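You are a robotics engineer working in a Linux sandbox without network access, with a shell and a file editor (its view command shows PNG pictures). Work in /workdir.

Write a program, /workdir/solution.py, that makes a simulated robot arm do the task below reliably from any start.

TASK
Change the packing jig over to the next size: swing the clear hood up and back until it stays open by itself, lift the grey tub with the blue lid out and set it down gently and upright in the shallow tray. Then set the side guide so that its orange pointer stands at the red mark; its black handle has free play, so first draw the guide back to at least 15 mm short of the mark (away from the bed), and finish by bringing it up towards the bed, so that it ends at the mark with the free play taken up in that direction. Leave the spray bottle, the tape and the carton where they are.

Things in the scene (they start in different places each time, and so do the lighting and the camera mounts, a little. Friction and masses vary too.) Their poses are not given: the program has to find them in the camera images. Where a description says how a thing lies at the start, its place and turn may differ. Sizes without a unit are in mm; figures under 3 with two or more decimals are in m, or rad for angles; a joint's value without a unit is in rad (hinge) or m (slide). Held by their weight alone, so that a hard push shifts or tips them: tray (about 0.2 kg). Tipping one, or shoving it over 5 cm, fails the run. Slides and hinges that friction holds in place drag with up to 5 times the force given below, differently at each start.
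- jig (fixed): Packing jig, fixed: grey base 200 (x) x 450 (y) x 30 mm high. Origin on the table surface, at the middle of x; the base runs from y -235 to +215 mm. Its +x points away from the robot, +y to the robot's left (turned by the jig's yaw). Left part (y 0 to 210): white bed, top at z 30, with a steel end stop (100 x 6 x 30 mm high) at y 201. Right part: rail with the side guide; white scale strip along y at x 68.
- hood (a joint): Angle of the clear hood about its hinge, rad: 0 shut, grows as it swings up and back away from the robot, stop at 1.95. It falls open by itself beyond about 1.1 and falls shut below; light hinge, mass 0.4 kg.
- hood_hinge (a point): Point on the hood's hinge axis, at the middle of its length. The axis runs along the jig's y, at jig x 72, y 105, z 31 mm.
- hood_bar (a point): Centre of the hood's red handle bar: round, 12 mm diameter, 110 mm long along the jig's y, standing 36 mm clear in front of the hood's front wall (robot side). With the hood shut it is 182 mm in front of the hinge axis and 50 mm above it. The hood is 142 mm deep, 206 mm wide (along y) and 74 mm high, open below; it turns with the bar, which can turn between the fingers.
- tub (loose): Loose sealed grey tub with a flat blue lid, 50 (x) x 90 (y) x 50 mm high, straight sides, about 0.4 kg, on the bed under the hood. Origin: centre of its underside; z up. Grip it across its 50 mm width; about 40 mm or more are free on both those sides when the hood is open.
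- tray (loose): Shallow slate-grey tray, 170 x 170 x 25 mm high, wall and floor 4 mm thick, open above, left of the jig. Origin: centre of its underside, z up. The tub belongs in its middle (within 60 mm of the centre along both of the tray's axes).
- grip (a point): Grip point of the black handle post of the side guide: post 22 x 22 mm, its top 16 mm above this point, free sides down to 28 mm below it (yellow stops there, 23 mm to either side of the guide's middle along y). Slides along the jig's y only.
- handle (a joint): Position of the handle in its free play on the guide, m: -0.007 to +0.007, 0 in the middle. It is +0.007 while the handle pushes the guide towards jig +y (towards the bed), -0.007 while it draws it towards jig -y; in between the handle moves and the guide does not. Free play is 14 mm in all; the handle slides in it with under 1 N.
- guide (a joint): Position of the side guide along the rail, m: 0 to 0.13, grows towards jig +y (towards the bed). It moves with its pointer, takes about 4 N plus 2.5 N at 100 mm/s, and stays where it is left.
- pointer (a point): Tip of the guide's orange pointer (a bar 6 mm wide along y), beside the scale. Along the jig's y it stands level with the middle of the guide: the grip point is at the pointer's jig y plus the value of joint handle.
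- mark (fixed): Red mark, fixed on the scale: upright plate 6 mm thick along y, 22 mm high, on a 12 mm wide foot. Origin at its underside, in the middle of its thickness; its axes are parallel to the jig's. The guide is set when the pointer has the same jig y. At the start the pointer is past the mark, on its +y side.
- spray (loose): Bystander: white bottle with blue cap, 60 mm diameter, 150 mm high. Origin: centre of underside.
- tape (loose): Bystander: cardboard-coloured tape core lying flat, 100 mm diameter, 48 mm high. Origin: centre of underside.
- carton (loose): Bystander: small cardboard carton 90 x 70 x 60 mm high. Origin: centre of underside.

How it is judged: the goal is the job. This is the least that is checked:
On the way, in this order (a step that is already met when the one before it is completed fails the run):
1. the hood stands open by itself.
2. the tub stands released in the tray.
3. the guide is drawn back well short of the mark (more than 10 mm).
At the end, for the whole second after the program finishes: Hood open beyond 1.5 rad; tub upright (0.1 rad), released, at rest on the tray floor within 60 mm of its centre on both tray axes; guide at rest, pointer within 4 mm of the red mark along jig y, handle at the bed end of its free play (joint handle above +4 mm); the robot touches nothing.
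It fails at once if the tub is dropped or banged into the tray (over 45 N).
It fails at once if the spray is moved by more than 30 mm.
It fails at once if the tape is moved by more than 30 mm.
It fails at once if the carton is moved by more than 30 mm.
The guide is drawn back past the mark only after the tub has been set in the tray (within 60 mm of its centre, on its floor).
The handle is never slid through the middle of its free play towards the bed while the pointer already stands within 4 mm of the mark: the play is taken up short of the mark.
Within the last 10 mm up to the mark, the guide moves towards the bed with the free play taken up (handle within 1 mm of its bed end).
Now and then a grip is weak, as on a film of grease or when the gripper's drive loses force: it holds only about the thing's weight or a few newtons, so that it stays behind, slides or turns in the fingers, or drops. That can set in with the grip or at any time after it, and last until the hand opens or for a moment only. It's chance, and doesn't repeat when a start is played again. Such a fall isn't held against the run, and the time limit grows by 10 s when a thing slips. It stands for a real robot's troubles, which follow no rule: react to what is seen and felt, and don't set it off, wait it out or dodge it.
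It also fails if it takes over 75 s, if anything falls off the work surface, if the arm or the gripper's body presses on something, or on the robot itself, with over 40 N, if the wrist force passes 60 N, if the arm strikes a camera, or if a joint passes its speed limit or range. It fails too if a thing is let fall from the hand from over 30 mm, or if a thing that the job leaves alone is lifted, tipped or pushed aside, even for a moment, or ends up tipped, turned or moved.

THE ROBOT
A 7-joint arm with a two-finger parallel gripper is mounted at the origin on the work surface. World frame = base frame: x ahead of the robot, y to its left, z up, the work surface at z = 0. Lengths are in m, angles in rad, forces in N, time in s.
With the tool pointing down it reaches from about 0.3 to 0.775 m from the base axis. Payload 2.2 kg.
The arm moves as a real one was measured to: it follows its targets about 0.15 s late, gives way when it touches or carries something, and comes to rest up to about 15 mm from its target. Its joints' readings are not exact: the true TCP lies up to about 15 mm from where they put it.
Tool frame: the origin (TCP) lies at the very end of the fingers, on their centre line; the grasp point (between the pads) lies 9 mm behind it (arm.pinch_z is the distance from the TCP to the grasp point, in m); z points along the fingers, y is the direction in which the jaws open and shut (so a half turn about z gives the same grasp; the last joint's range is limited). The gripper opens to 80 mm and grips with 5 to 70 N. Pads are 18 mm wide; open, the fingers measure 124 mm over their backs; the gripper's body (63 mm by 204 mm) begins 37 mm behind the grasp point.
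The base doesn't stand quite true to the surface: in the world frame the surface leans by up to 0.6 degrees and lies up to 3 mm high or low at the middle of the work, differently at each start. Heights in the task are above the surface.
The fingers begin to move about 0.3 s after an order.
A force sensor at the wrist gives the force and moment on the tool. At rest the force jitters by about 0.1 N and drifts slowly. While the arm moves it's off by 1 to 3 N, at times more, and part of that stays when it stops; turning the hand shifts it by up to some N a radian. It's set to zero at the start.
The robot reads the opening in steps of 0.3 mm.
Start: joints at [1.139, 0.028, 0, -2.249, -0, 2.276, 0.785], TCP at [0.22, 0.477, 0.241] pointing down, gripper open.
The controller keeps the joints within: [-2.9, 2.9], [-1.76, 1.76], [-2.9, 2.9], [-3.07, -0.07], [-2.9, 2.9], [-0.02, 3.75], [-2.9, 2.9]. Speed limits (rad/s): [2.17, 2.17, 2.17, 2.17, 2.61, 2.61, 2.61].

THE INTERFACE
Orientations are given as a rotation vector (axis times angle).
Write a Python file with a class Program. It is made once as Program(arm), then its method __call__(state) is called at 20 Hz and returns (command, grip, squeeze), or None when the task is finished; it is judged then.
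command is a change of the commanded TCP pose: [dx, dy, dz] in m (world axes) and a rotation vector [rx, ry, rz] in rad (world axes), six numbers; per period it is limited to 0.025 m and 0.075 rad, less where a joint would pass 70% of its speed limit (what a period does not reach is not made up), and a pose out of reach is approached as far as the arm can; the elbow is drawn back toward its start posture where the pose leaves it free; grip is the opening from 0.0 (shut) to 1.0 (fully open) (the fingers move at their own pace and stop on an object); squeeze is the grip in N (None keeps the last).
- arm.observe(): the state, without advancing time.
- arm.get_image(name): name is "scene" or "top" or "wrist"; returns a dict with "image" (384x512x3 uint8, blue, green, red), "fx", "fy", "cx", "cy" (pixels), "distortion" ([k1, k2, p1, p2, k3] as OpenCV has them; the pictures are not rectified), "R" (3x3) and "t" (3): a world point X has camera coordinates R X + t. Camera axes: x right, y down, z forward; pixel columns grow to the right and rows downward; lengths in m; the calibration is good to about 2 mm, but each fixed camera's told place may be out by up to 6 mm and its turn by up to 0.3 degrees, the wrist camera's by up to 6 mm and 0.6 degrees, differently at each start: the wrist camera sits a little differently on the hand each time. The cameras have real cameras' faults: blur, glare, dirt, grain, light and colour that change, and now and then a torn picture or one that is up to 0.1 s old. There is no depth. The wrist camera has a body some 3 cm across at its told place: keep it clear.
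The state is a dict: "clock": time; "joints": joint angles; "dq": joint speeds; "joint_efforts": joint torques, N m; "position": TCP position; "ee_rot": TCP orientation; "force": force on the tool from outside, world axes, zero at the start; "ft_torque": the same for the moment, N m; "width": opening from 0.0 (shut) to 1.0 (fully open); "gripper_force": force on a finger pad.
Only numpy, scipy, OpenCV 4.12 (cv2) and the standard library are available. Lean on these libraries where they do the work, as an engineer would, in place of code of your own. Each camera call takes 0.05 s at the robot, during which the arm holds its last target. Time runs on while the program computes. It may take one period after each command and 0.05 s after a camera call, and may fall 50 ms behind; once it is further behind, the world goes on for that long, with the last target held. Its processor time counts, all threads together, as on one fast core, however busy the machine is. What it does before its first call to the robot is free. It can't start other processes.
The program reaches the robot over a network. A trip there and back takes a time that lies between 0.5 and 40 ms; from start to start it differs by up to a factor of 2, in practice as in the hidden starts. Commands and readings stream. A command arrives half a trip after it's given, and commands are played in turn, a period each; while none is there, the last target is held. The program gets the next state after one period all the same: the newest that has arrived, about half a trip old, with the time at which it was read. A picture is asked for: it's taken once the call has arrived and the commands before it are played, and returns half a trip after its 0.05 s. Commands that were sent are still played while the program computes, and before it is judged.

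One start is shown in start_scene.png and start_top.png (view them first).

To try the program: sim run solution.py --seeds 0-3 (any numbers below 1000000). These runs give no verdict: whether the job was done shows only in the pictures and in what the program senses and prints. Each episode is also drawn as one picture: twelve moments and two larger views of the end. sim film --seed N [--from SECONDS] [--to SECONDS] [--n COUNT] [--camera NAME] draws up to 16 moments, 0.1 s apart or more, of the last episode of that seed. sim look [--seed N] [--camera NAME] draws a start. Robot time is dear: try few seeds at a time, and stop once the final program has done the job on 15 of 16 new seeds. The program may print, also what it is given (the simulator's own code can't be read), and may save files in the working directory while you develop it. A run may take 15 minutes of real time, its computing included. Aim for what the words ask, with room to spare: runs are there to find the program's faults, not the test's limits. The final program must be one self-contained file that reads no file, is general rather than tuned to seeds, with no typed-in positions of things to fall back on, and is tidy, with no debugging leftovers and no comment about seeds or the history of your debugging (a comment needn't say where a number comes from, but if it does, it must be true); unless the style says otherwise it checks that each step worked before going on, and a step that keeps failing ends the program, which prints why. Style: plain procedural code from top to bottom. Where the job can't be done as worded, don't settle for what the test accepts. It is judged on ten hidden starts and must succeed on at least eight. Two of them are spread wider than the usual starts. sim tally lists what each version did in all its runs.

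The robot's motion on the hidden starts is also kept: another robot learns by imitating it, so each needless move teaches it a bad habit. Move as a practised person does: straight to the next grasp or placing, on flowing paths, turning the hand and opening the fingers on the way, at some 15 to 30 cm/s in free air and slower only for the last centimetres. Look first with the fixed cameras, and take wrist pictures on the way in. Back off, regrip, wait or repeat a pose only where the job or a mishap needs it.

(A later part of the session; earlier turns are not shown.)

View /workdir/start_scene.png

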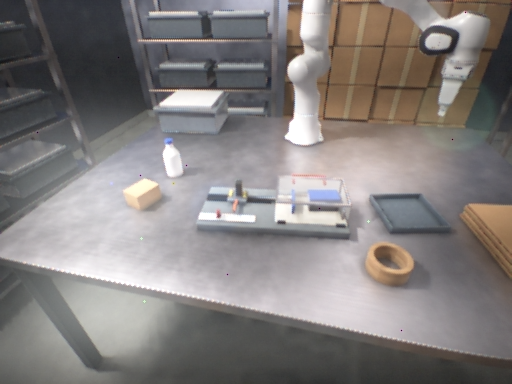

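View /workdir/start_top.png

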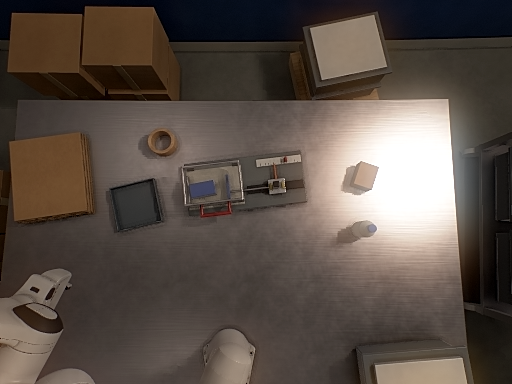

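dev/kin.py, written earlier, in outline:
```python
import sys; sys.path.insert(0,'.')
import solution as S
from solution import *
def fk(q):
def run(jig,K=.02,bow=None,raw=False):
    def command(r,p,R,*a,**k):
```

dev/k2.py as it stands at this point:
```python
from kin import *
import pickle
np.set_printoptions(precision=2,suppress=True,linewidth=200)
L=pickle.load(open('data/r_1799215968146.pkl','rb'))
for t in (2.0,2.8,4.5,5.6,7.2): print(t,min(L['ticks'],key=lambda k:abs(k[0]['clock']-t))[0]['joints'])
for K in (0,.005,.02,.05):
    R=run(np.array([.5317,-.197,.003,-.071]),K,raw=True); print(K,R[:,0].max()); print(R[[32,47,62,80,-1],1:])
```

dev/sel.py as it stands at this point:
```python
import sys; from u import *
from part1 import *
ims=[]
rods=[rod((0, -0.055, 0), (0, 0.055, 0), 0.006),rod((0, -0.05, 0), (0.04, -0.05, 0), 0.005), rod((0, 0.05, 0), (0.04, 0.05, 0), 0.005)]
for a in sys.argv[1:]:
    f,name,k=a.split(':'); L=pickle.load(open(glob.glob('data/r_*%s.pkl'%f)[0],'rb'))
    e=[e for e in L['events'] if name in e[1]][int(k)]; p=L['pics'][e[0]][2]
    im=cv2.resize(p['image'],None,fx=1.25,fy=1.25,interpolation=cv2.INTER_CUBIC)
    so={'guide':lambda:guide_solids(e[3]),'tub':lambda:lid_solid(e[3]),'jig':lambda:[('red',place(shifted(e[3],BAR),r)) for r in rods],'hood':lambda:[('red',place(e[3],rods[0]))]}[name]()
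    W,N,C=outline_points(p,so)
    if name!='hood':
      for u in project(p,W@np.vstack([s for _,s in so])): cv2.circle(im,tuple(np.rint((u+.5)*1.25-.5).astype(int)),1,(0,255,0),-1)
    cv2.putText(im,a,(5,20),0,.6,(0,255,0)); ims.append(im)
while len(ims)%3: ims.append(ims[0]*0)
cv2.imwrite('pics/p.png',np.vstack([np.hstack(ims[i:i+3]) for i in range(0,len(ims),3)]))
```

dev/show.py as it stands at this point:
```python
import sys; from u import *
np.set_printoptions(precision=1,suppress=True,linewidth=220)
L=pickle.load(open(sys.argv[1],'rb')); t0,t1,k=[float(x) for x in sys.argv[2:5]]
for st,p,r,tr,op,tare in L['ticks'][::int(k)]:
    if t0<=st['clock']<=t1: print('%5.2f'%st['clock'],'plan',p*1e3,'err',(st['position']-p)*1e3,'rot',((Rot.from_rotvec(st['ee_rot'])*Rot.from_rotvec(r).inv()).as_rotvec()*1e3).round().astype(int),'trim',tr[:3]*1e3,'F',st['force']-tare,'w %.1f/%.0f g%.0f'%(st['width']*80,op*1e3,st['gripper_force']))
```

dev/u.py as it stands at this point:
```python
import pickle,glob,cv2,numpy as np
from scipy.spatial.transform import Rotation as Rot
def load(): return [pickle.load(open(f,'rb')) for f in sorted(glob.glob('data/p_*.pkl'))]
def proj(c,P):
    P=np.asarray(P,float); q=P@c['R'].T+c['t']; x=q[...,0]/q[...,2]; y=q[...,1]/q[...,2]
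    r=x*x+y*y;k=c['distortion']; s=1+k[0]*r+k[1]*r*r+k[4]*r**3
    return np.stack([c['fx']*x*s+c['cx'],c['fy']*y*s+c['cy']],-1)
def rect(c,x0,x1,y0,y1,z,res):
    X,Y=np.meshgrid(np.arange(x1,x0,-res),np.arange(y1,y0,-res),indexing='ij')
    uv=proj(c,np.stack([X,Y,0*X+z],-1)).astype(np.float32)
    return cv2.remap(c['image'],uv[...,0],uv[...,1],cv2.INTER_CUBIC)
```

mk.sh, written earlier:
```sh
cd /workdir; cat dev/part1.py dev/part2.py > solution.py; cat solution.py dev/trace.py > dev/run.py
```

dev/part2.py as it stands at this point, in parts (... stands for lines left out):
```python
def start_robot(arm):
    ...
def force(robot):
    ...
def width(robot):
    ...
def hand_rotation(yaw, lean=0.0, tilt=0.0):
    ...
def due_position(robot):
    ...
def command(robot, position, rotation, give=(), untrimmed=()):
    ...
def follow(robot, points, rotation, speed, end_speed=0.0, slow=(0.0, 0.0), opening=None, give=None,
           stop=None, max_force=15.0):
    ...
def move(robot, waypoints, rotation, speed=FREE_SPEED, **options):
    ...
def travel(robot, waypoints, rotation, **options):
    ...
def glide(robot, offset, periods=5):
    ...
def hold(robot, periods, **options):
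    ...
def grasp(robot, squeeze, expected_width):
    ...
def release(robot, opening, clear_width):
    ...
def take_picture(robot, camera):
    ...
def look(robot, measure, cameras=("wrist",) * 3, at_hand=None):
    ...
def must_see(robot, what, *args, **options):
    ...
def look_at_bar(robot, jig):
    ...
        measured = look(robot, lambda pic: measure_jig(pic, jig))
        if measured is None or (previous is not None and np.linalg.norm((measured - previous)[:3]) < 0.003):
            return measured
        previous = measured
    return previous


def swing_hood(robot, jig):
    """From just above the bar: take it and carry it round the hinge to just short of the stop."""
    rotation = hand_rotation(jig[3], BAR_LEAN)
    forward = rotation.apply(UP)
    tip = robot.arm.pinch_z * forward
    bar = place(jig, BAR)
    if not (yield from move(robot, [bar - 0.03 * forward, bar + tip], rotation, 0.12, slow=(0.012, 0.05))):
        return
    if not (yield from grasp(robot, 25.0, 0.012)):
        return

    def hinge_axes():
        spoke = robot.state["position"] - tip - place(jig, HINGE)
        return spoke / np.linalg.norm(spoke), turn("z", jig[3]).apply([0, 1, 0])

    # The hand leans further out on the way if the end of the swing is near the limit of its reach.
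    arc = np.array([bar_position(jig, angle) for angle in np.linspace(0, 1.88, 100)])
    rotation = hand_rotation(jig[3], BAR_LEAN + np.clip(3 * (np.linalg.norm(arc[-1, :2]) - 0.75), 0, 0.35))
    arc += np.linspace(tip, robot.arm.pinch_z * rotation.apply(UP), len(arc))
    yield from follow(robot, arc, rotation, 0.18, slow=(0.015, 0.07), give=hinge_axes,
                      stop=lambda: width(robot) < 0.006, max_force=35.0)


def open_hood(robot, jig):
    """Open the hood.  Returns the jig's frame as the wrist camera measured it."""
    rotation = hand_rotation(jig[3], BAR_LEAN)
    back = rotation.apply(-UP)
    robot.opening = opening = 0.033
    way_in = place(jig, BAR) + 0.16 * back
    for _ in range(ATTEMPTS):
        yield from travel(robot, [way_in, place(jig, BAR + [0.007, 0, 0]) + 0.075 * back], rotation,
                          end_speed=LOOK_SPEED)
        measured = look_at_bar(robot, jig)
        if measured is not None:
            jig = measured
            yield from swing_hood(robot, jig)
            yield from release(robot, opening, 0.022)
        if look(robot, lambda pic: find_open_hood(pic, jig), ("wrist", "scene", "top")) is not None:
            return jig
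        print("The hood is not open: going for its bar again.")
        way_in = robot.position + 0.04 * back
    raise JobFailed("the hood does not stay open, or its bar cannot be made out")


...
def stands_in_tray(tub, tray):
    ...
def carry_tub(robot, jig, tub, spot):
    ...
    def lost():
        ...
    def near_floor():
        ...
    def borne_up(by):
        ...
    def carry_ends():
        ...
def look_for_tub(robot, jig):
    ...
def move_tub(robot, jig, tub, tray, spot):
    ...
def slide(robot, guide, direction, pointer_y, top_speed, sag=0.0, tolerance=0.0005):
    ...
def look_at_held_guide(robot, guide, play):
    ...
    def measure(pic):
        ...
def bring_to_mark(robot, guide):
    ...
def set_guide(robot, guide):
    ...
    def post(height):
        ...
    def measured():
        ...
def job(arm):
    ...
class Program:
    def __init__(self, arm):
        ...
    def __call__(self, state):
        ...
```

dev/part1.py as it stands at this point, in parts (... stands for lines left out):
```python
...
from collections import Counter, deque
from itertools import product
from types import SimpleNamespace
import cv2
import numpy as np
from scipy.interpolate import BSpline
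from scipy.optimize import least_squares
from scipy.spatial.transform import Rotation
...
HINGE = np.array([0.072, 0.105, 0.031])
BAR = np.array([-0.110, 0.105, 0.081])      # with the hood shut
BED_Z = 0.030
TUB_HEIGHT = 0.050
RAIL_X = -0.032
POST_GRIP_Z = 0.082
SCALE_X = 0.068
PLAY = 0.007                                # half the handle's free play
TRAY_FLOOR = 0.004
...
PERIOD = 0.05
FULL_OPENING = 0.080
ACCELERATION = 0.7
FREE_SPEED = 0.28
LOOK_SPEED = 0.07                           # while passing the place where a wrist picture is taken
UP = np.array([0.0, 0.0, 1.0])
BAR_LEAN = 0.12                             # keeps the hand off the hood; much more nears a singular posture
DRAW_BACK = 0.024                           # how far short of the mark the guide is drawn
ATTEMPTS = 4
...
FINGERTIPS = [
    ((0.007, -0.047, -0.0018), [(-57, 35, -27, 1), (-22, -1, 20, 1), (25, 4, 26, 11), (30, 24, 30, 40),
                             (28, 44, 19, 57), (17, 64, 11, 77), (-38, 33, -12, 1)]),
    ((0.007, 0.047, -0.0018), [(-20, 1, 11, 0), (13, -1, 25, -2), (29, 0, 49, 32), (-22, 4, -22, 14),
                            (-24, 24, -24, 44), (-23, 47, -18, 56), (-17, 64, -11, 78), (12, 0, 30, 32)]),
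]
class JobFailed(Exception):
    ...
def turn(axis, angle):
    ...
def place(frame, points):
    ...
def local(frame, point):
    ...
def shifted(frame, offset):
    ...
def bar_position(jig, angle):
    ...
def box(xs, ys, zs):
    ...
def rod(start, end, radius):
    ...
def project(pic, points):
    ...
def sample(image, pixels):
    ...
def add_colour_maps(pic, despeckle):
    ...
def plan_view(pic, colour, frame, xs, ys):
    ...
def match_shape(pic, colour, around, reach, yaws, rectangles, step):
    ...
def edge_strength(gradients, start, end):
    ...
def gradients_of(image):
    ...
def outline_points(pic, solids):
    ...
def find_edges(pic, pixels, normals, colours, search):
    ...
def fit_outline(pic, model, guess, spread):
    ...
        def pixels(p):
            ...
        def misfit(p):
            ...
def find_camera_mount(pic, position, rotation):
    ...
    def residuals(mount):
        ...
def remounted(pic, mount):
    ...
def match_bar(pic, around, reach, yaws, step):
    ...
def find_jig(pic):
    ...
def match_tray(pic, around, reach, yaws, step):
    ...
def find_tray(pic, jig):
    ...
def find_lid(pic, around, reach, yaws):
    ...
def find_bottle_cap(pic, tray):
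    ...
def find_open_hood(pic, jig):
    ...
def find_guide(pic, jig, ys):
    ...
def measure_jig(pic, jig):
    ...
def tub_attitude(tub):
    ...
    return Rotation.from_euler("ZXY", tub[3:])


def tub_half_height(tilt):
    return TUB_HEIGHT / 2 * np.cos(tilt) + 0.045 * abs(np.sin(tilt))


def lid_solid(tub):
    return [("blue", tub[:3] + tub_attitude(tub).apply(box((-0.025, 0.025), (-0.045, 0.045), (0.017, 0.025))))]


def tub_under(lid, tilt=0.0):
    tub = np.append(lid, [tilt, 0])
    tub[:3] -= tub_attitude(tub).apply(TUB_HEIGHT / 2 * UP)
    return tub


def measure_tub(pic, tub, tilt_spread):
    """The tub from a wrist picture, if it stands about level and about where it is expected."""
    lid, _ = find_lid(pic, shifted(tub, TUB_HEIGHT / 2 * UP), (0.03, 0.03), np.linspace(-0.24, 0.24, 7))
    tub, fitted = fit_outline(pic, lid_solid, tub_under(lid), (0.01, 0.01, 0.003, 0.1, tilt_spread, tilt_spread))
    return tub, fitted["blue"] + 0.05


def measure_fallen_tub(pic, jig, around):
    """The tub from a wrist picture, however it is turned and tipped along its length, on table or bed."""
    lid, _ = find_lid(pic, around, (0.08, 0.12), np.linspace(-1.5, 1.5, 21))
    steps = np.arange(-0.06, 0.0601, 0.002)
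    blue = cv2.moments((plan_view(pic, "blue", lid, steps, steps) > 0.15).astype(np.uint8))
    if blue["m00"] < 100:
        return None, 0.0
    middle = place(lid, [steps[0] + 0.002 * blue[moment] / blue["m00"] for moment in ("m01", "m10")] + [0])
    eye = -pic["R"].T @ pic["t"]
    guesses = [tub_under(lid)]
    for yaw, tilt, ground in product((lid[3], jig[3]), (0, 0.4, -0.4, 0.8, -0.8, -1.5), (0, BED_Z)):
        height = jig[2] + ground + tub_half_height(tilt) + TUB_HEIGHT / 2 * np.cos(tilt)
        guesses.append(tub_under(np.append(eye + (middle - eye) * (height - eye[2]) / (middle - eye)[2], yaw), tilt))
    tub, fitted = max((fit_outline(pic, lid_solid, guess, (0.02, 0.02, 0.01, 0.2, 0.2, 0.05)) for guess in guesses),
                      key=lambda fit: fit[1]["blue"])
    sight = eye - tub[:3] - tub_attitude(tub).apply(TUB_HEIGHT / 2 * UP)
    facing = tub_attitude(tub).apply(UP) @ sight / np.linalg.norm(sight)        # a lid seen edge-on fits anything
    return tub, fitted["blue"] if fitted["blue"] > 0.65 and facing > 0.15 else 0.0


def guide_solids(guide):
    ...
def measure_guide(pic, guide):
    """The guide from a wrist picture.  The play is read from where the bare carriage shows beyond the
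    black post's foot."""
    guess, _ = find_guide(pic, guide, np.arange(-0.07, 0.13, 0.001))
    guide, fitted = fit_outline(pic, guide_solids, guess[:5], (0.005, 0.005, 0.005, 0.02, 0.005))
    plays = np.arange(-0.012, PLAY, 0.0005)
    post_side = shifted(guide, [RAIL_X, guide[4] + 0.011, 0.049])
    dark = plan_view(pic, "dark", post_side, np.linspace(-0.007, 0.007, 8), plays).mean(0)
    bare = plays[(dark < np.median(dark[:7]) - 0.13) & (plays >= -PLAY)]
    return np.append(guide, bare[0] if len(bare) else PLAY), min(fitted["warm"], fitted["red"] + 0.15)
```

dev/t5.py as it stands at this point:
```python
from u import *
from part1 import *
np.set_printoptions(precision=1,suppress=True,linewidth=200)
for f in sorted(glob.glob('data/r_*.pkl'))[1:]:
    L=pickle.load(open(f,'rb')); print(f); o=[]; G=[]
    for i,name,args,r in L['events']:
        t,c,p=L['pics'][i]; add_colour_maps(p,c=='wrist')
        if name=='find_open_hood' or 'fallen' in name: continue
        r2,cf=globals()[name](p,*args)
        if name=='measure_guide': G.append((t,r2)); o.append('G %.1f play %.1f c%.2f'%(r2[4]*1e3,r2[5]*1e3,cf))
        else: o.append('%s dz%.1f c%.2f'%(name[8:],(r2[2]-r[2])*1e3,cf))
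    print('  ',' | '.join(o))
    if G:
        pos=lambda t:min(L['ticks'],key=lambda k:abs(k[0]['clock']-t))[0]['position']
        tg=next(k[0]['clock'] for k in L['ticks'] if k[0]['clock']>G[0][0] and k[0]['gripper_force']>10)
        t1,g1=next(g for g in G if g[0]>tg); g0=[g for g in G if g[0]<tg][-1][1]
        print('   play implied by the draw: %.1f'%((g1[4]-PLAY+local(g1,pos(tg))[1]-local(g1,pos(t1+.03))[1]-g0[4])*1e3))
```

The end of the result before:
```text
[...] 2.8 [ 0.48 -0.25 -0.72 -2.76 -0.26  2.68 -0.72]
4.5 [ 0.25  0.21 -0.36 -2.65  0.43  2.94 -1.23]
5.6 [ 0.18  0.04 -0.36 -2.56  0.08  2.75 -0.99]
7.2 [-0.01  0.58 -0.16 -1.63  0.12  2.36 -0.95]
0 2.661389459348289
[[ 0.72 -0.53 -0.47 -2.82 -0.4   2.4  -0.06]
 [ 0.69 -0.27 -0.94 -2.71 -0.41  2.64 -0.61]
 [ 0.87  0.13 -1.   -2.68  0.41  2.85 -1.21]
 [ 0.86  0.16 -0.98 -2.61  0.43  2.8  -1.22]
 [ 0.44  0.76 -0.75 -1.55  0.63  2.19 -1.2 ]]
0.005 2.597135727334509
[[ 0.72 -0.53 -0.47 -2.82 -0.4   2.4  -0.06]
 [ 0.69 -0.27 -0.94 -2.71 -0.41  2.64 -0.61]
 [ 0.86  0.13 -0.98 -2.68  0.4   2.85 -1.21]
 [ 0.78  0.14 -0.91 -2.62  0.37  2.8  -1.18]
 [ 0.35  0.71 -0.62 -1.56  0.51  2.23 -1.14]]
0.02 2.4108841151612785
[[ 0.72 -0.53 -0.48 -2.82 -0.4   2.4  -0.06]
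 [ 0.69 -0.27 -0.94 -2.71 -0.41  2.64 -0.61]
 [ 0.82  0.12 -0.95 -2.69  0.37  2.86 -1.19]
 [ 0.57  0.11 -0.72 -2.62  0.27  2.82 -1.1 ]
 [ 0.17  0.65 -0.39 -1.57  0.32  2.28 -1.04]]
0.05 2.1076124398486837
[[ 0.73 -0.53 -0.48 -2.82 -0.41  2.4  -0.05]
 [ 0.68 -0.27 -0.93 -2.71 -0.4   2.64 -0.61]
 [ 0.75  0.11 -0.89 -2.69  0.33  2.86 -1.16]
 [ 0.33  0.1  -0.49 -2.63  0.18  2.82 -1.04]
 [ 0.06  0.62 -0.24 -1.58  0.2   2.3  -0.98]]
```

```bash
cd /workdir; cat > dev/k2.py <<'E'
from kin import *
def bow(p,e):
    m=(p+e)/2; m[:2]*=(np.linalg.norm(p[:2])+np.linalg.norm(e[:2]))/2/np.linalg.norm(m[:2])*1.04; return [m]
J=[(.5317,-.197,-.07),(.593,-.08,0),(.52,-.12,.15),(.52,-.2,-.15),(.52,-.05,0),(.47,-.12,0),(.47,-.25,.2),(.47,-.25,-.2)]
for lean,b in ((.12,None),(.12,bow),(0,None),(0,bow),(-.08,None)):
    S.BAR_LEAN=lean
    print(lean,b is not None,[run(np.array([x,y,0,a]),.08,b) for x,y,a in J])
E
python3 dev/k2.py
```

```text
0.12 False ['1.9@59/-2.83', '1.0@39/-2.66', '4.1@59/-2.88', '1.7@59/-2.83', '1.3@53/-2.79', '3.3@60/-2.95', '2.2@69/-3.02', '4.7@64/-2.93']
0.12 True ['1.8@61/-2.71', '0.8@107/-2.57', '4.0@61/-2.83', '1.7@62/-2.72', '1.3@55/-2.78', '3.3@62/-2.93', '2.2@72/-2.85', '4.6@67/-2.81']
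0 False ['0.9@45/-2.74', '0.9@106/-2.57', '1.2@59/-2.77', '0.8@45/-2.74', '0.9@21/-2.69', '1.5@59/-2.85', '3.7@68/-2.92', '1.5@64/-2.84']
0 True ['0.8@113/-2.61', '0.9@108/-2.45', '1.2@61/-2.74', '0.8@113/-2.62', '0.9@19/-2.69', '1.5@61/-2.85', '4.1@72/-2.78', '1.4@67/-2.72']
-0.08 False ['0.9@45/-2.69', '1.1@106/-2.52', '0.9@23/-2.70', '0.9@45/-2.69', '0.9@20/-2.62', '1.0@59/-2.79', '2.8@67/-2.86', '0.8@62/-2.79']
```

```bash
cd /workdir; python3 - <<'E'
s=open('dev/part1.py').read()
s=''.join(l for l in s.splitlines(True) if not l.startswith('BAR_LEAN'))
open('dev/part1.py','w').write(s)
s=open('dev/part2.py').read()
old=s[s.index("def swing_hood"):s.index("        measured = look_at_bar")]
s=s.replace(old,'''def swing_hood(robot, jig):
    """From just above the bar: take it and carry it round the hinge to just short of the stop."""
    tip = -robot.arm.pinch_z * UP
    bar = place(jig, BAR)
    if not (yield from move(robot, [bar + 0.035 * UP, bar + tip], hand_rotation(jig[3]), 0.14, slow=(0.012, 0.05))):
        return
    if not (yield from grasp(robot, 25.0, 0.012)):
        return

    def hinge_axes():
        spoke = robot.state["position"] - tip - place(jig, HINGE)
        return spoke / np.linalg.norm(spoke), turn("z", jig[3]).apply([0, 1, 0])

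    # The bar turns between the fingers.  Near the limit of its reach the hand leans outwards, and at that
    # limit it leaves the rest of the way to the hood's own weight.
    angles = np.linspace(0, 1.88, 100)
    arc = np.array([bar_position(jig, angle) for angle in angles])
    arc = arc[(np.linalg.norm(arc[:, :2], axis=1) < 0.85) | (angles < 1.35)]
    rotation = hand_rotation(jig[3], lean=np.clip(4 * (np.linalg.norm(arc[-1, :2]) - 0.73), 0, 0.48))
    arc += np.linspace(tip, robot.arm.pinch_z * rotation.apply(UP), len(arc))
    yield from follow(robot, arc, rotation, 0.18, slow=(0.015, 0.07), give=hinge_axes,
                      stop=lambda: width(robot) < 0.006, max_force=35.0)


def open_hood(robot, jig):
    """Open the hood.  Returns the jig's frame as the wrist camera measured it."""
    robot.opening = opening = 0.034
    way_in = place(jig, BAR + 0.15 * UP)
    for _ in range(ATTEMPTS):
        view = place(jig, BAR + [0.005, 0, 0.07])           # the camera sees the bar between the fingers
        yield from travel(robot, [way_in, view], hand_rotation(jig[3]), end_speed=LOOK_SPEED)
''').replace("way_in = robot.position + 0.04 * back","way_in = robot.position + 0.04 * UP")
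open('dev/part2.py','w').write(s)
E
sh dev/mk.sh; sim run dev/run.py --seeds 20-25 | grep -v drawn
```

```text
seed 20: ran (23.92 s)
  peaks (forces smoothed over 0.04 s; joint_speed as a share of its limit): {'wrist_N': 13.63, 'joint_speed': 0.6}
  printed:
    2.37 measure_jig [549.7 -77.3   4.5  -8.1] c=1.00 red=1.00 warm=1.00
    2.46 measure_jig [550.1 -76.5   4.7  -6.8] c=0.88 red=0.88 warm=0.68
    4.05 grasp True err [-1.1  0.3  0.7] F [-2.6 -0.2  6.4] w 11.1
    7.05 find_open_hood [733.4   3.3 188.5  -6.8] c=1.07 
    8.39 measure_tub [545.6  67.4  63.3 -55.6  -0.1  -0. ] c=1.03 blue=0.98
    10.04 grasp True err [-1.  -0.1  1.8] F [-4.7 -0.6  5.9] w 49.6
    13.49 measure_tub [430.  377.6  33.1  -1.6 -28.3  -0.4] c=0.82 blue=0.77
    16.49 measure_guide [ 551.5 -258.7    9.8  -16.2   58.8   -1.5] c=0.98 red=1.00 warm=0.98
    17.93 grasp True err [-0.6  0.9  0.2] F [-1.7  0.6  3. ] w 21.6
    19.53 measure_guide [ 553.1 -256.    10.8  -21.2  -27.5   -5. ] c=0.61 red=0.46 warm=0.97
    19.53 measure_guide [ 553.1 -256.    10.7  -21.3  -27.9   -5.5] c=0.65 red=0.50 warm=0.97
    19.53 measure_guide [ 553.1 -256.1   10.7  -21.4  -27.9   -5. ] c=0.61 red=0.46 warm=0.97
    21.21 measure_guide [ 552.6 -255.7   10.3  -23.7   -0.4    7. ] c=0.96 red=0.97 warm=0.96
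    22.51 measure_guide [ 551.6 -257.3    9.5  -21.2    0.3    7. ] c=0.98 red=1.00 warm=0.98
    Done: the pointer is +0.3 mm from the mark.
    data/r_1799216664379.pkl
seed 21: ran (23.96 s)
  peaks (forces smoothed over 0.04 s; joint_speed as a share of its limit): {'wrist_N': 16.69, 'joint_speed': 0.51}
  printed:
    2.67 measure_jig [ 567.7 -168.3    9.1 -123. ] c=0.75 red=0.75 warm=0.16
    2.76 measure_jig [ 567.7 -168.     8.5 -119.2] c=0.93 red=0.93 warm=0.32
    4.35 grasp True err [-0.7  0.8  0.7] F [-3.4  0.2  6.2] w 11.1
    7.25 find_open_hood [ 758.8 -109.3  192.3 -119.2] c=0.97 
    8.59 measure_tub [584.2 -24.9  64.8 -92.   -0.    0. ] c=0.71 blue=0.66
    8.59 measure_tub [585.3 -23.6  72.  -65.3  -0.1  -0. ] c=0.45 blue=0.40
    8.59 measure_tub [586.  -23.3  74.2 -61.6  -0.2  -0. ] c=0.45 blue=0.40
    10.47 grasp True err [-1.5  0.3  1.8] F [-4.1 -0.1  5.1] w 49.3
    13.82 measure_tub [498.7 263.3  35.9 -94.3   2.1  -5.1] c=0.79 blue=0.74
    16.61 measure_guide [ 552.2 -317.6   10.6 -118.    49.7   -3. ] c=1.00 red=0.90 warm=1.00
    18.10 grasp True err [-0.8  1.   0.8] F [-1.3  0.4  2.6] w 21.6
    19.65 measure_guide [ 552.5 -315.8   12.2 -122.9  -24.7   -7. ] c=0.99 red=0.88 warm=0.99
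    21.25 measure_guide [ 552.5 -315.7   11.6 -119.8   -0.2    6.5] c=0.97 red=0.97 warm=0.97
    22.55 measure_guide [ 551.6 -316.8   11.  -122.4    0.2    7. ] c=0.98 red=1.00 warm=0.98
    Done: the pointer is +0.2 mm from the mark.
    data/r_1799216664364.pkl
seed 22: ran (24.1 s)
  peaks (forces smoothed over 0.04 s; joint_speed as a share of its limit): {'wrist_N': 14.51, 'joint_speed': 0.55}
  printed:
    2.76 measure_jig [ 569.7 -195.8    4.2   22.9] c=0.93 red=0.93 warm=0.64
    2.84 measure_jig [ 569.9 -196.2    3.3   23.2] c=0.95 red=0.95 warm=0.60
    4.42 grasp True err [-0.6  0.8  0.3] F [-3.5  0.5  5.7] w 11.1
    7.28 find_open_hood [ 750.8 -111.   187.1   23.2] c=1.00 
    8.67 measure_tub [547.4 -52.2  60.2 -50.8  -0.    0. ] c=0.83 blue=0.78
    10.35 grasp True err [-1.1  0.2  1.7] F [-2.7  0.2  4.2] w 49.6
    13.90 measure_tub [446.5 274.9  31.5  61.1   8.9  -8.4] c=0.87 blue=0.82
    16.93 measure_guide [ 576.7 -345.9    6.3   26.4   32.4   -1.5] c=0.98 red=0.90 warm=0.98
    18.38 grasp True err [-0.6  1.8  1.2] F [0.1 0.5 1.2] w 21.6
    19.73 measure_guide [ 576.8 -344.2    7.8   18.5  -24.4   -7. ] c=0.99 red=0.93 warm=0.99
    21.41 measure_guide [ 576.8 -343.9    7.2   20.7   -0.7    6. ] c=0.99 red=0.97 warm=0.99
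    22.70 measure_guide [ 575.9 -345.     6.4   18.9   -0.3    7. ] c=0.98 red=1.00 warm=0.98
    Done: the pointer is -0.3 mm from the mark.
    data/r_1799216664463.pkl
seed 23: ran (24.35 s)
  peaks (forces smoothed over 0.04 s; joint_speed as a share of its limit): {'wrist_N': 14.66, 'joint_speed': 0.59}
  printed:
    2.79 measure_jig [ 524.9 -176.3    7.9 -116. ] c=0.84 red=0.84 warm=0.80
    2.88 measure_jig [ 525.4 -175.7    8.2 -112.9] c=0.86 red=0.86 warm=0.56
    4.47 grasp True err [-0.6  0.5  0.4] F [-3.2  0.   6.3] w 11.1
    7.47 find_open_hood [ 716.1 -115.8  192.  -112.9] c=1.10 
    8.82 measure_tub [ 536.3  -32.2   66.8 -143.9   -0.1   -0. ] c=1.03 blue=0.98
    10.47 grasp True err [-1.2  0.1  1.8] F [-4.1  0.3  4.9] w 49.6
    13.82 measure_tub [ 401.6  244.3   34.9 -109.9    1.7  -11.8] c=0.84 blue=0.79
    16.71 measure_guide [ 510.3 -328.6   12.3 -123.3   22.6   -7. ] c=0.98 red=0.95 warm=0.98
    18.21 grasp True err [-0.2  1.3  0.4] F [-0.7  0.5  1.9] w 21.3
    19.36 measure_guide [ 511.3 -327.5   13.2 -124.3  -16.8    7. ] c=0.97 red=0.88 warm=0.97
    19.95 measure_guide [ 511.4 -327.6   13.4 -123.3  -22.8    7. ] c=0.96 red=0.91 warm=0.96
    21.64 measure_guide [ 511.2 -326.7   13.1 -126.3   -0.5    7. ] c=0.96 red=0.97 warm=0.96
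    22.94 measure_guide [ 510.2 -329.1   11.9 -118.7    0.2    7. ] c=0.83 red=1.00 warm=0.83
    Done: the pointer is +0.2 mm from the mark.
    data/r_1799216666919.pkl
seed 24: ran (30.31 s)
  peaks (forces smoothed over 0.04 s; joint_speed as a share of its limit): {'wrist_N': 14.64, 'joint_speed': 0.55}
  printed:
    2.71 measure_jig [ 568.4 -184.1    6.5  -17.2] c=0.86 red=0.86 warm=0.32
    2.79 measure_jig [ 568.8 -184.3    4.6  -11.9] c=0.96 red=0.96 warm=0.28
    4.38 grasp True err [-0.7  0.7  0.5] F [-2.6  0.5  6.3] w 11.1
    7.23 find_open_hood [752.9 -77.4 188.5 -11.9] c=1.23 
    8.57 measure_tub [565.3 -50.9  63.2 -24.   -0.    0. ] c=0.65 blue=0.60
    8.57 measure_tub [565.9 -38.2  67.9 -20.5  -0.2  -0.1] c=0.65 blue=0.60
    8.57 measure_tub [565.6 -49.3  63.6 -27.2  -0.    0. ] c=0.71 blue=0.66
    10.43 grasp True err [-1.1  0.2  1.7] F [-3.9  0.1  4.8] w 49.6
    13.68 measure_tub [533.6 269.6  38.9  14.7  10.9  -7.1] c=0.87 blue=0.82
    16.52 measure_guide [ 569.6 -348.2    7.9  -13.2   62.1   -0.5] c=0.50 red=1.00 warm=0.50
    16.52 measure_guide [ 569.6 -347.7    8.1  -15.6   62.1    7. ] c=0.97 red=1.00 warm=0.97
    18.08 grasp True err [-0.9  1.2  1.5] F [ 0.5 -0.1  0.7] w 21.0
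    19.93 measure_guide [ 570.4 -347.     8.5  -14.5  -36.9   -5. ] c=0.99 red=1.00 warm=0.99
    21.57 measure_guide [ 569.3 -348.1    7.9  -28.9  -39.4   -1.5] c=0.66 red=1.00 warm=0.66
    21.57 measure_guide [ 568.9 -348.4    7.6  -27.5  -39.3   -1. ] c=0.64 red=1.00 warm=0.64
    21.57 measure_guide [ 569.3 -348.3    7.9  -26.2  -39.2   -1.5] c=0.61 red=1.00 warm=0.61
    The guide is not set: taking its handle again.
    23.93 grasp True err [-1.3  0.   0.8] F [1.4 0.4 2.2] w 21.3
    25.78 measure_guide [ 570.3 -347.1    8.2  -15.1  -40.3   -3.5] c=0.97 red=0.91 warm=0.97
    27.62 measure_guide [ 570.4 -346.5    8.   -14.4   -0.9    7. ] c=0.99 red=0.97 warm=0.99
    28.91 measure_guide [ 569.2 -347.8    7.5  -15.5   -0.5    7. ] c=1.00 red=1.00 warm=1.00
    Done: the pointer is -0.5 mm from the mark.
    data/r_1799216693431.pkl
seed 25: ran (24.14 s)
  peaks (forces smoothed over 0.04 s; joint_speed as a share of its limit): {'wrist_N': 13.18, 'joint_speed': 0.49}
  printed:
    2.41 measure_jig [592.9 -83.7   4.8 -50. ] c=0.93 red=0.93 warm=1.00
    2.49 measure_jig [593.1 -82.9   5.6 -49.1] c=0.96 red=0.96 warm=0.72
    4.08 grasp True err [-0.9  0.5  0.9] F [-3.6 -0.4  6.6] w 11.1
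    7.03 find_open_hood [779.6 -10.9 189.4 -49.1] c=0.95 
    8.41 measure_tub [582.8  60.6  62.5  20.    0.    0. ] c=1.01 blue=0.96
    10.10 grasp True err [-1.2  1.   1.7] F [-5.7 -0.3  6.8] w 49.3
    13.55 measure_tub [476.7 390.3  35.7 -49.  -15.7  -2. ] c=0.93 blue=0.88
    16.58 measure_guide [ 587.2 -261.4    6.5  -46.9   56.4    3. ] c=0.96 red=1.00 warm=0.96
    18.07 grasp True err [-0.5  0.9  1. ] F [-0.8  0.3  3.7] w 21.3
    19.82 measure_guide [ 588.2 -258.7    9.   -51.4  -23.8    7. ] c=0.99 red=0.90 warm=0.99
    21.45 measure_guide [ 587.9 -258.4    8.3  -49.4   -0.6    7. ] c=0.93 red=1.00 warm=0.93
    22.74 measure_guide [ 586.9 -259.2    7.9  -54.3   -0.4    7. ] c=0.98 red=1.00 warm=0.98
    Done: the pointer is -0.4 mm from the mark.
    data/r_1799216687469.pkl
6 run
```

```bash
cd /workdir; python3 dev/sel.py 664364:tub:0 664364:tub:2 693431:tub:1 693431:guide:1 693431:guide:2 693431:guide:4 666919:guide:0 687469:guide:1 664379:guide:1; python3 dev/show.py data/r_1799216693431.pkl 18.6 20.2 3;  python3 dev/show.py data/r_1799216693431.pkl 24 27.7 3
```

View /workdir/pics/p.png

```text
18.63 plan [ 538.  -318.8   81.3] err [ 0.9 36.3  1.9] rot [ 13 -13 -12] trim [ 4.4 -2.1 -0. ] F [-1.8 14.3  2.6] w 21.0/0 g70
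18.78 plan [ 537.8 -330.8   81.3] err [ 1.  37.5  1.8] rot [ 14 -14 -12] trim [ 4.4 -2.1  0. ] F [-1.2 14.7  2.9] w 21.0/0 g70
18.93 plan [ 537.7 -342.8   81.3] err [ 1.  36.8  1.8] rot [ 14 -14 -12] trim [ 4.4 -2.1  0.1] F [-1.1 14.   2.8] w 21.0/0 g70
19.08 plan [ 537.5 -354.8   81.3] err [ 1.  36.6  1.8] rot [ 14 -13 -12] trim [ 4.4 -2.1  0.1] F [-1.6 14.2  2.7] w 21.0/0 g70
19.23 plan [ 537.3 -366.8   81.3] err [ 1.1 36.8  1.8] rot [ 14 -12 -11] trim [ 4.4 -2.1  0.2] F [-0.6 14.3  2.6] w 21.0/0 g70
19.38 plan [ 537.1 -378.8   81.3] err [ 1.1 37.   1.8] rot [ 13 -11 -11] trim [ 4.4 -2.1  0.2] F [-1.6 14.2  2.6] w 21.0/0 g70
19.53 plan [ 537.  -387.6   81.3] err [ 1.1 33.8  1.8] rot [ 13 -10 -11] trim [ 4.4 -2.1  0.3] F [-1.8 15.   2.9] w 21.0/0 g70
19.68 plan [ 536.9 -392.1   81.3] err [ 1.1 26.9  1.8] rot [ 12 -10 -11] trim [ 4.4 -2.1  0.3] F [-1.1 13.6  3.2] w 21.0/0 g70
19.83 plan [ 536.9 -393.7   81.3] err [ 1.1 20.5  1.8] rot [ 12  -8 -10] trim [ 4.3 -2.1  0.4] F [-2.6 12.8  3. ] w 21.0/0 g70
20.07 plan [ 536.9 -388.8   81.3] err [ 0.9 10.8  1.8] rot [10 -6 -9] trim [ 4.3 -2.1  0.5] F [-2.6 12.   3.5] w 21.0/44 g70
24.08 plan [ 535.9 -394.    81.1] err [1.6 5.5 1.3] rot [-12  -1  -1] trim [ 3.8 -2.7 -0.1] F [1.7 0.3 0.6] w 21.3/0 g70
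24.23 plan [ 535.8 -397.3   81.1] err [1.7 6.8 1.3] rot [-13  -3  -1] trim [ 3.8 -2.7 -0.1] F [ 1.9  0.5 -0.2] w 21.3/0 g70
24.38 plan [ 535.8 -399.    81.1] err [1.7 3.4 1.3] rot [-14  -7  -1] trim [ 3.8 -2.7  0.1] F [-0.1  8.4  6.6] w 21.3/0 g70
24.53 plan [ 535.7 -400.8   81.1] err [1.8 5.2 1.3] rot [-11  -8   0] trim [ 3.8 -2.7  0.4] F [-0.6  4.9  3.4] w 21.3/0 g70
24.68 plan [ 535.7 -402.4   81.1] err [1.8 6.8 1.3] rot [-9 -7  0] trim [ 3.8 -2.7  0.4] F [0.2 5.3 2.1] w 21.3/0 g70
24.83 plan [ 535.7 -404.1   81.1] err [1.8 8.4 1.3] rot [-6 -5  0] trim [ 3.8 -2.7  0.4] F [-0.1  6.8  2.2] w 21.3/0 g70
24.98 plan [ 535.6 -405.7   81.1] err [1.9 9.9 1.3] rot [-2 -3  1] trim [ 3.8 -2.7  0.4] F [-0.4  8.2  2.5] w 21.3/0 g70
25.13 plan [ 535.6 -407.3   81.1] err [ 1.9 11.4  1.3] rot [ 1 -1  1] trim [ 3.8 -2.7  0.4] F [-0.7  9.4  2.7] w 21.3/0 g70
25.28 plan [ 535.5 -408.9   81.1] err [ 1.9 12.9  1.3] rot [3 0 1] trim [ 3.8 -2.7  0.5] F [-1.  10.8  2.8] w 21.3/0 g70
25.43 plan [ 535.5 -410.4   81.1] err [ 1.9 14.4  1.3] rot [5 2 1] trim [ 3.8 -2.7  0.5] F [-1.1 11.9  2.8] w 21.3/0 g70
25.58 plan [ 535.4 -411.8   81.1] err [ 1.9 15.2  1.3] rot [6 2 1] trim [ 3.8 -2.7  0.6] F [-1.1 12.2  2.8] w 21.3/0 g70
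25.73 plan [ 535.4 -412.7   81.1] err [ 2.  14.7  1.3] rot [5 1 1] trim [ 3.8 -2.7  0.7] F [-1.  12.2  3.1] w 21.3/0 g70
25.97 plan [ 535.5 -407.4   81.1] err [1.9 7.9 1.3] rot [5 0 0] trim [ 3.8 -2.7  0.8] F [-1.1 11.9  2.9] w 21.3/0 g70
26.12 plan [ 535.6 -396.9   81.1] err [ 1.8 -2.6  1.3] rot [5 0 0] trim [ 3.8 -2.7  0.9] F [-2.6  9.8  3.3] w 21.3/0 g70
26.27 plan [ 535.8 -386.4   81.1] err [  1.8 -12.7   1.2] rot [6 0 1] trim [ 3.5 -2.7  1.1] F [-4.6  4.5  4.7] w 21.3/0 g70
26.42 plan [ 536.  -375.9   81.1] err [  1.7 -22.6   1.1] rot [6 1 2] trim [ 3.1 -2.7  1.7] F [-4.5 -1.2  5.9] w 21.3/0 g70
26.57 plan [ 536.1 -365.4   81.1] err [  1.6 -26.8   1.1] rot [10  4  9] trim [ 2.6 -2.7  2.3] F [-4.9 -0.8  5.5] w 21.3/0 g70
26.72 plan [ 536.3 -354.9   81.1] err [  1.6 -28.4   1.1] rot [ 8  6 16] trim [ 2.1 -2.6  2.5] F [ -4.5 -10.3   3.3] w 21.3/0 g70
26.87 plan [ 536.4 -344.4   81.1] err [  1.5 -37.8   1. ] rot [ 0 -2 19] trim [ 2.1 -2.6  2.5] F [ -2.1 -13.4   2.4] w 21.3/0 g70
27.02 plan [ 536.6 -333.9   81.1] err [  1.5 -40.8   1. ] rot [-1 -2 21] trim [ 2.  -2.6  2.6] F [ -3.9 -13.9   2.8] w 21.3/0 g70
27.17 plan [ 536.7 -326.5   81.1] err [  1.5 -37.1   1. ] rot [-1  0 20] trim [ 1.8 -2.6  2.6] F [ -4.1 -14.2   2.4] w 21.3/0 g70
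27.32 plan [ 536.8 -323.1   81.1] err [  1.5 -30.2   1.1] rot [-1  0 20] trim [ 1.7 -2.6  2.6] F [ -2.8 -12.9   2.2] w 21.3/0 g70
27.47 plan [ 536.8 -321.9   81.1] err [  1.5 -24.7   1.1] rot [-2 -1 19] trim [ 1.7 -2.6  2.6] F [ -2.5 -12.6   1.6] w 21.3/0 g70
27.62 plan [ 536.7 -324.4   81.1] err [  1.5 -19.5   1.1] rot [-2 -1 18] trim [ 1.7 -2.6  2.6] F [ -1.7 -12.1   1.6] w 21.3/44 g70
```

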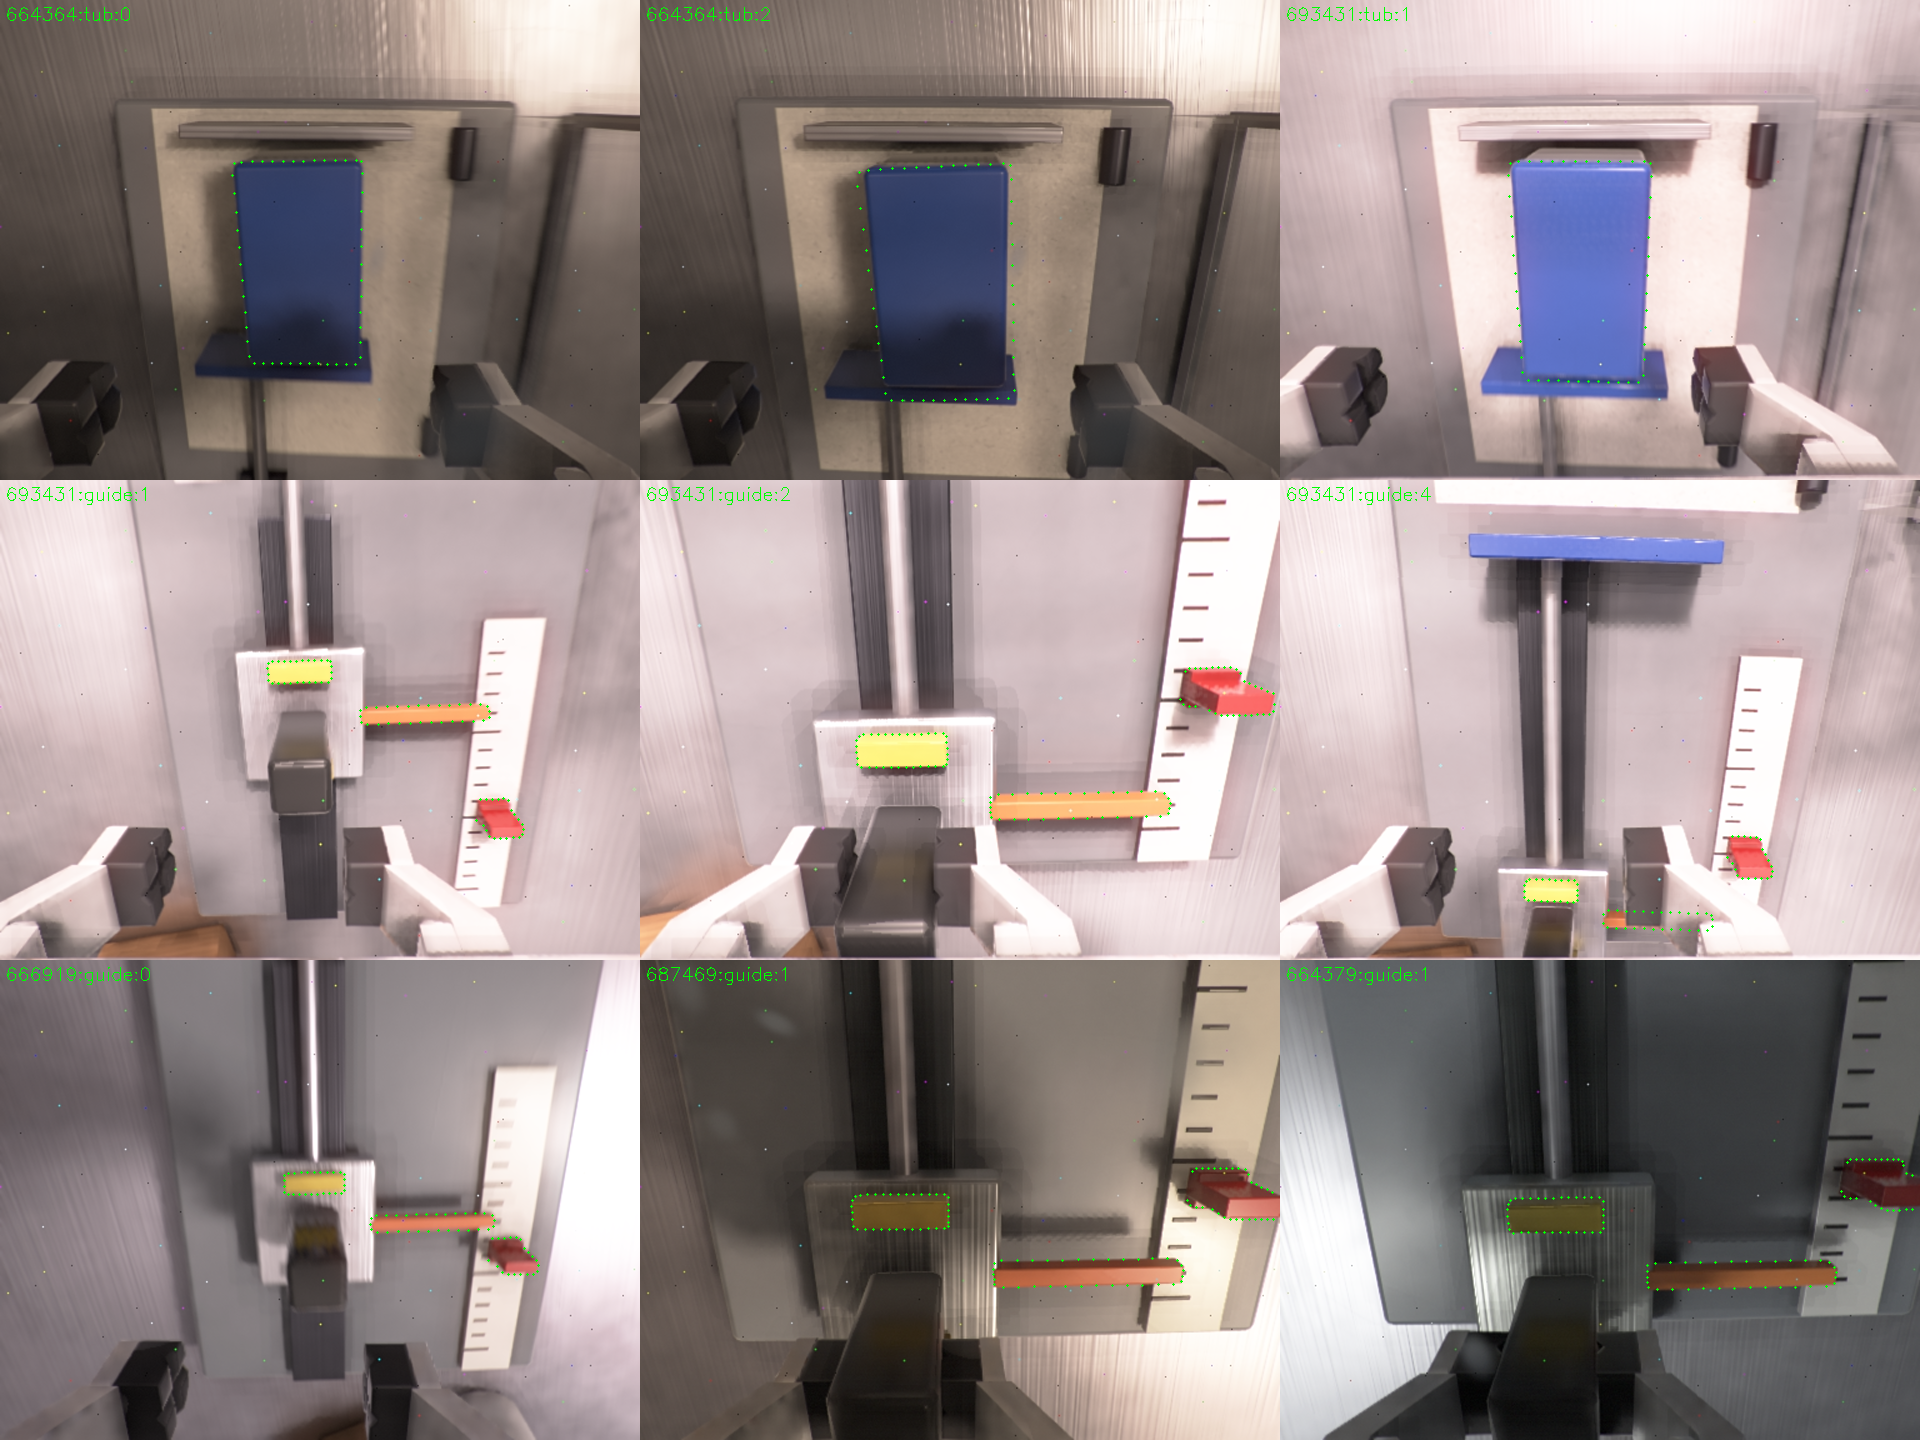

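```bash
cd /workdir; python3 - <<'E'
s=open('dev/part1.py').read()
old=s[s.index("def lid_solid"):s.index("def tub_under")]
s=s.replace(old,'''def lid_solid(tub, from_y=-0.045):
    return [("blue", tub[:3] + tub_attitude(tub).apply(box((-0.025, 0.025), (from_y, 0.045), (0.017, 0.025))))]


''')
old=s[s.index("def measure_tub"):s.index("def measure_fallen_tub")]
s=s.replace(old,'''def measure_tub(pic, tub, reach, tilt_spread):
    """The tub from a wrist picture, if it stands about level and within `reach` of where it is expected.

    The lid's far end is left out, as it can merge with the guide's blue plate.
    """
    lid, _ = find_lid(pic, shifted(tub, TUB_HEIGHT / 2 * UP), reach, np.linspace(-0.24, 0.24, 7))
    tub, fitted = fit_outline(pic, lambda p: lid_solid(p, -0.015), tub_under(lid),
                              (0.01, 0.01, 0.002, 0.1, tilt_spread, tilt_spread))
    return tub, fitted["blue"] / 0.8


''')
old=s[s.index("    plays = np.arange"):]
s=s.replace(old,'''    plays = np.arange(-0.018, PLAY, 0.0005)
    post_side = shifted(guide, [RAIL_X, guide[4] + 0.011, 0.049])
    left, middle, right = (plan_view(pic, "dark", post_side, x + np.linspace(-0.003, 0.003, 7), plays).mean(0)
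                           for x in (-0.02, 0, 0.02))
    contrast = middle - np.minimum(left, right)
    bare = plays[(contrast < 0.55 * np.median(contrast[plays < -0.009])) & (plays >= -PLAY)]
    return np.append(guide, bare[0] if len(bare) else PLAY), min(fitted["warm"], fitted["red"] + 0.25)
''')
open('dev/part1.py','w').write(s)
E
cat > dev/t5.py <<'E'
from u import *
from part1 import *
np.set_printoptions(precision=1,suppress=True,linewidth=200)
for f in sorted(glob.glob('data/r_*.pkl'))[2:]:
    L=pickle.load(open(f,'rb')); o=[]; G=[]; gr=False
    for i,name,args,r in L['events']:
        t,c,p=L['pics'][i]; add_colour_maps(p,c=='wrist')
        if name=='measure_jig': jig=r
        if name=='measure_guide':
            r2,cf=measure_guide(p,*args); G.append((t,r2)); o.append('%.0f:%.1f'%(r2[4]*1e3,r2[5]*1e3))
        if name=='measure_tub':
            bed=args[-1]<.01; r2,cf=measure_tub(p,args[0],(.012,.006) if bed else (.02,.02),args[-1]); o.append('T%s c%.2f'%((local(jig,r2[:3]) if bed else r2[:3]-args[0][:3])*1e3,cf))
    if G:
        pos=lambda t:min(L['ticks'],key=lambda k:abs(k[0]['clock']-t))[0]['position']
        tg=next(k[0]['clock'] for k in L['ticks'] if k[0]['clock']>G[0][0] and k[0]['gripper_force']>4)
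        t1,g1=next(g for g in G if g[0]>tg); g0=[g for g in G if g[0]<tg][-1][1]
        o.append('implied %.1f'%((g1[4]-PLAY+local(g1,pos(tg))[1]-local(g1,pos(t1+.03))[1]-g0[4])*1e3))
    print(f[-10:-4],' | '.join(o))
E
python3 dev/t5.py
```

```text
879700 T[-14.  143.6  57.8] c0.95 | T[-4.6  0.1  4.6] c1.02 | 40:7.0 | -15:-2.0 | -23:-4.5 | -2:7.0 | -1:7.0 | implied 1.9
880111 T[ -8.2 139.3  57.4] c0.95 | T[-4.6 -0.4  1.4] c1.06 | 47:7.0 | -24:-7.0 | -1:7.0 | -0:7.0 | implied 2.4
965750 T[ -5.  140.8  57.3] c0.92 | T[-4.7  0.1  4.2] c1.03 | T[-4.7  0.2  4. ] c1.03 | T[-4.8  0.3  3.9] c1.03 | 51:1.0 | 50:1.5 | -23:-7.0 | -2:7.0 | -1:7.0 | 0:7.0 | implied 0.2
967894 T[ -2.2 141.6  57.2] c0.95 | T[-4.4  1.2  0. ] c0.96 | 53:7.0 | -26:7.0 | -1:7.0 | -1:7.0 | implied 2.2
968146 T[-19.  144.8  58.1] c0.95 | T[-3.6  1.8  4.7] c0.98 | 52:7.0 | -16:-7.0 | -1:7.0 | 0:7.0 | implied 6.0
969842 T[ -6.  140.6  57.3] c0.95 | T[-4.   1.3  1.5] c1.00 | 28:7.0 | -24:-6.5 | -25:-6.5 | -25:-6.5 | -2:7.0 | -0:7.0 | 1:7.0 | implied 6.2
237651 T[ -4.5 143.4  56.6] c0.92 | T[-6.6  2.9  2.8] c1.19 | 28:-0.5 | 29:-5.5 | -23:-7.0 | -1:7.0 | -0:7.0 | implied -8.1
267038 T[-17.4 143.4  56.6] c0.95 | T[  3.1 -20.2   0. ] c0.18 | T[-6.3 19.3 -0.3] c0.10 | T[-7.3 18.  -0.5] c0.34
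287866 T[-19.1 142.9  57.8] c0.92
411734 T[-17.4 143.4  56.6] c0.95 | T[-4.4  1.5  1.2] c1.03 | 43:7.0 | -30:7.0 | 0:7.0 | 0:7.0 | implied -4.3
442421 T[-19.1 142.9  57.8] c0.92 | T[  0.  -20.   -0.1] c0.81 | T[ -0.  -20.1  -0.2] c0.81 | T[ -0.  -20.1  -0.3] c0.81 | 19:7.0 | -27:-7.0 | 0:7.0 | 1:7.0 | implied 2.9
477778 T[-17.4 143.4  56.6] c0.95 | T[-5.  -1.5  3.3] c1.02 | 42:7.0 | -29:7.0 | 0:7.0 | 0:7.0 | implied -3.6
664364 T[ -0.6 144.   55.5] c0.92 | T[ -0.6 144.4  55.7] c0.92 | T[ -0.6 144.5  55.8] c0.92 | T[-4.   0.9 -1.8] c1.04 | 50:-3.0 | -25:-7.0 | -0:7.0 | 0:7.0 | implied -4.7
664379 T[ -5.5 143.7  57.2] c0.92 | T[-2.8  0.5 -0.9] c1.03 | 59:2.5 | -27:4.5 | -28:4.5 | -28:4.0 | -0:7.0 | 0:7.0 | implied -6.4
664463 T[-19.3 144.4  56.4] c0.92 | T[-2.6  0.2 -0.6] c1.06 | 32:-1.5 | -24:-7.0 | -1:7.0 | -0:7.0 | implied -3.3
666919 T[ -5.3 143.7  57.5] c0.92 | T[-3.6  0.4 -2.3] c1.03 | 23:1.5 | -17:7.0 | -23:7.0 | -1:7.0 | 0:7.0 | implied -1.1
687469 T[-17.3 142.8  56.8] c0.92 | T[-3.8 -2.1  0.8] c1.12 | 56:7.0 | -24:2.0 | -1:7.0 | -0:7.0 | implied 2.4
693431 T[ -5. 145.  58.] c0.92 | T[ -4.7 145.5  59. ] c0.95 | T[ -4.6 145.6  58.8] c0.95 | T[-4.6 11.1  5.1] c0.82 | 62:7.0 | 62:7.0 | -37:7.0 | -39:-0.5 | -39:-0.5 | -39:-1.0 | -40:-0.5 | -1:7.0 | -1:7.0 | implied -6.8
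```

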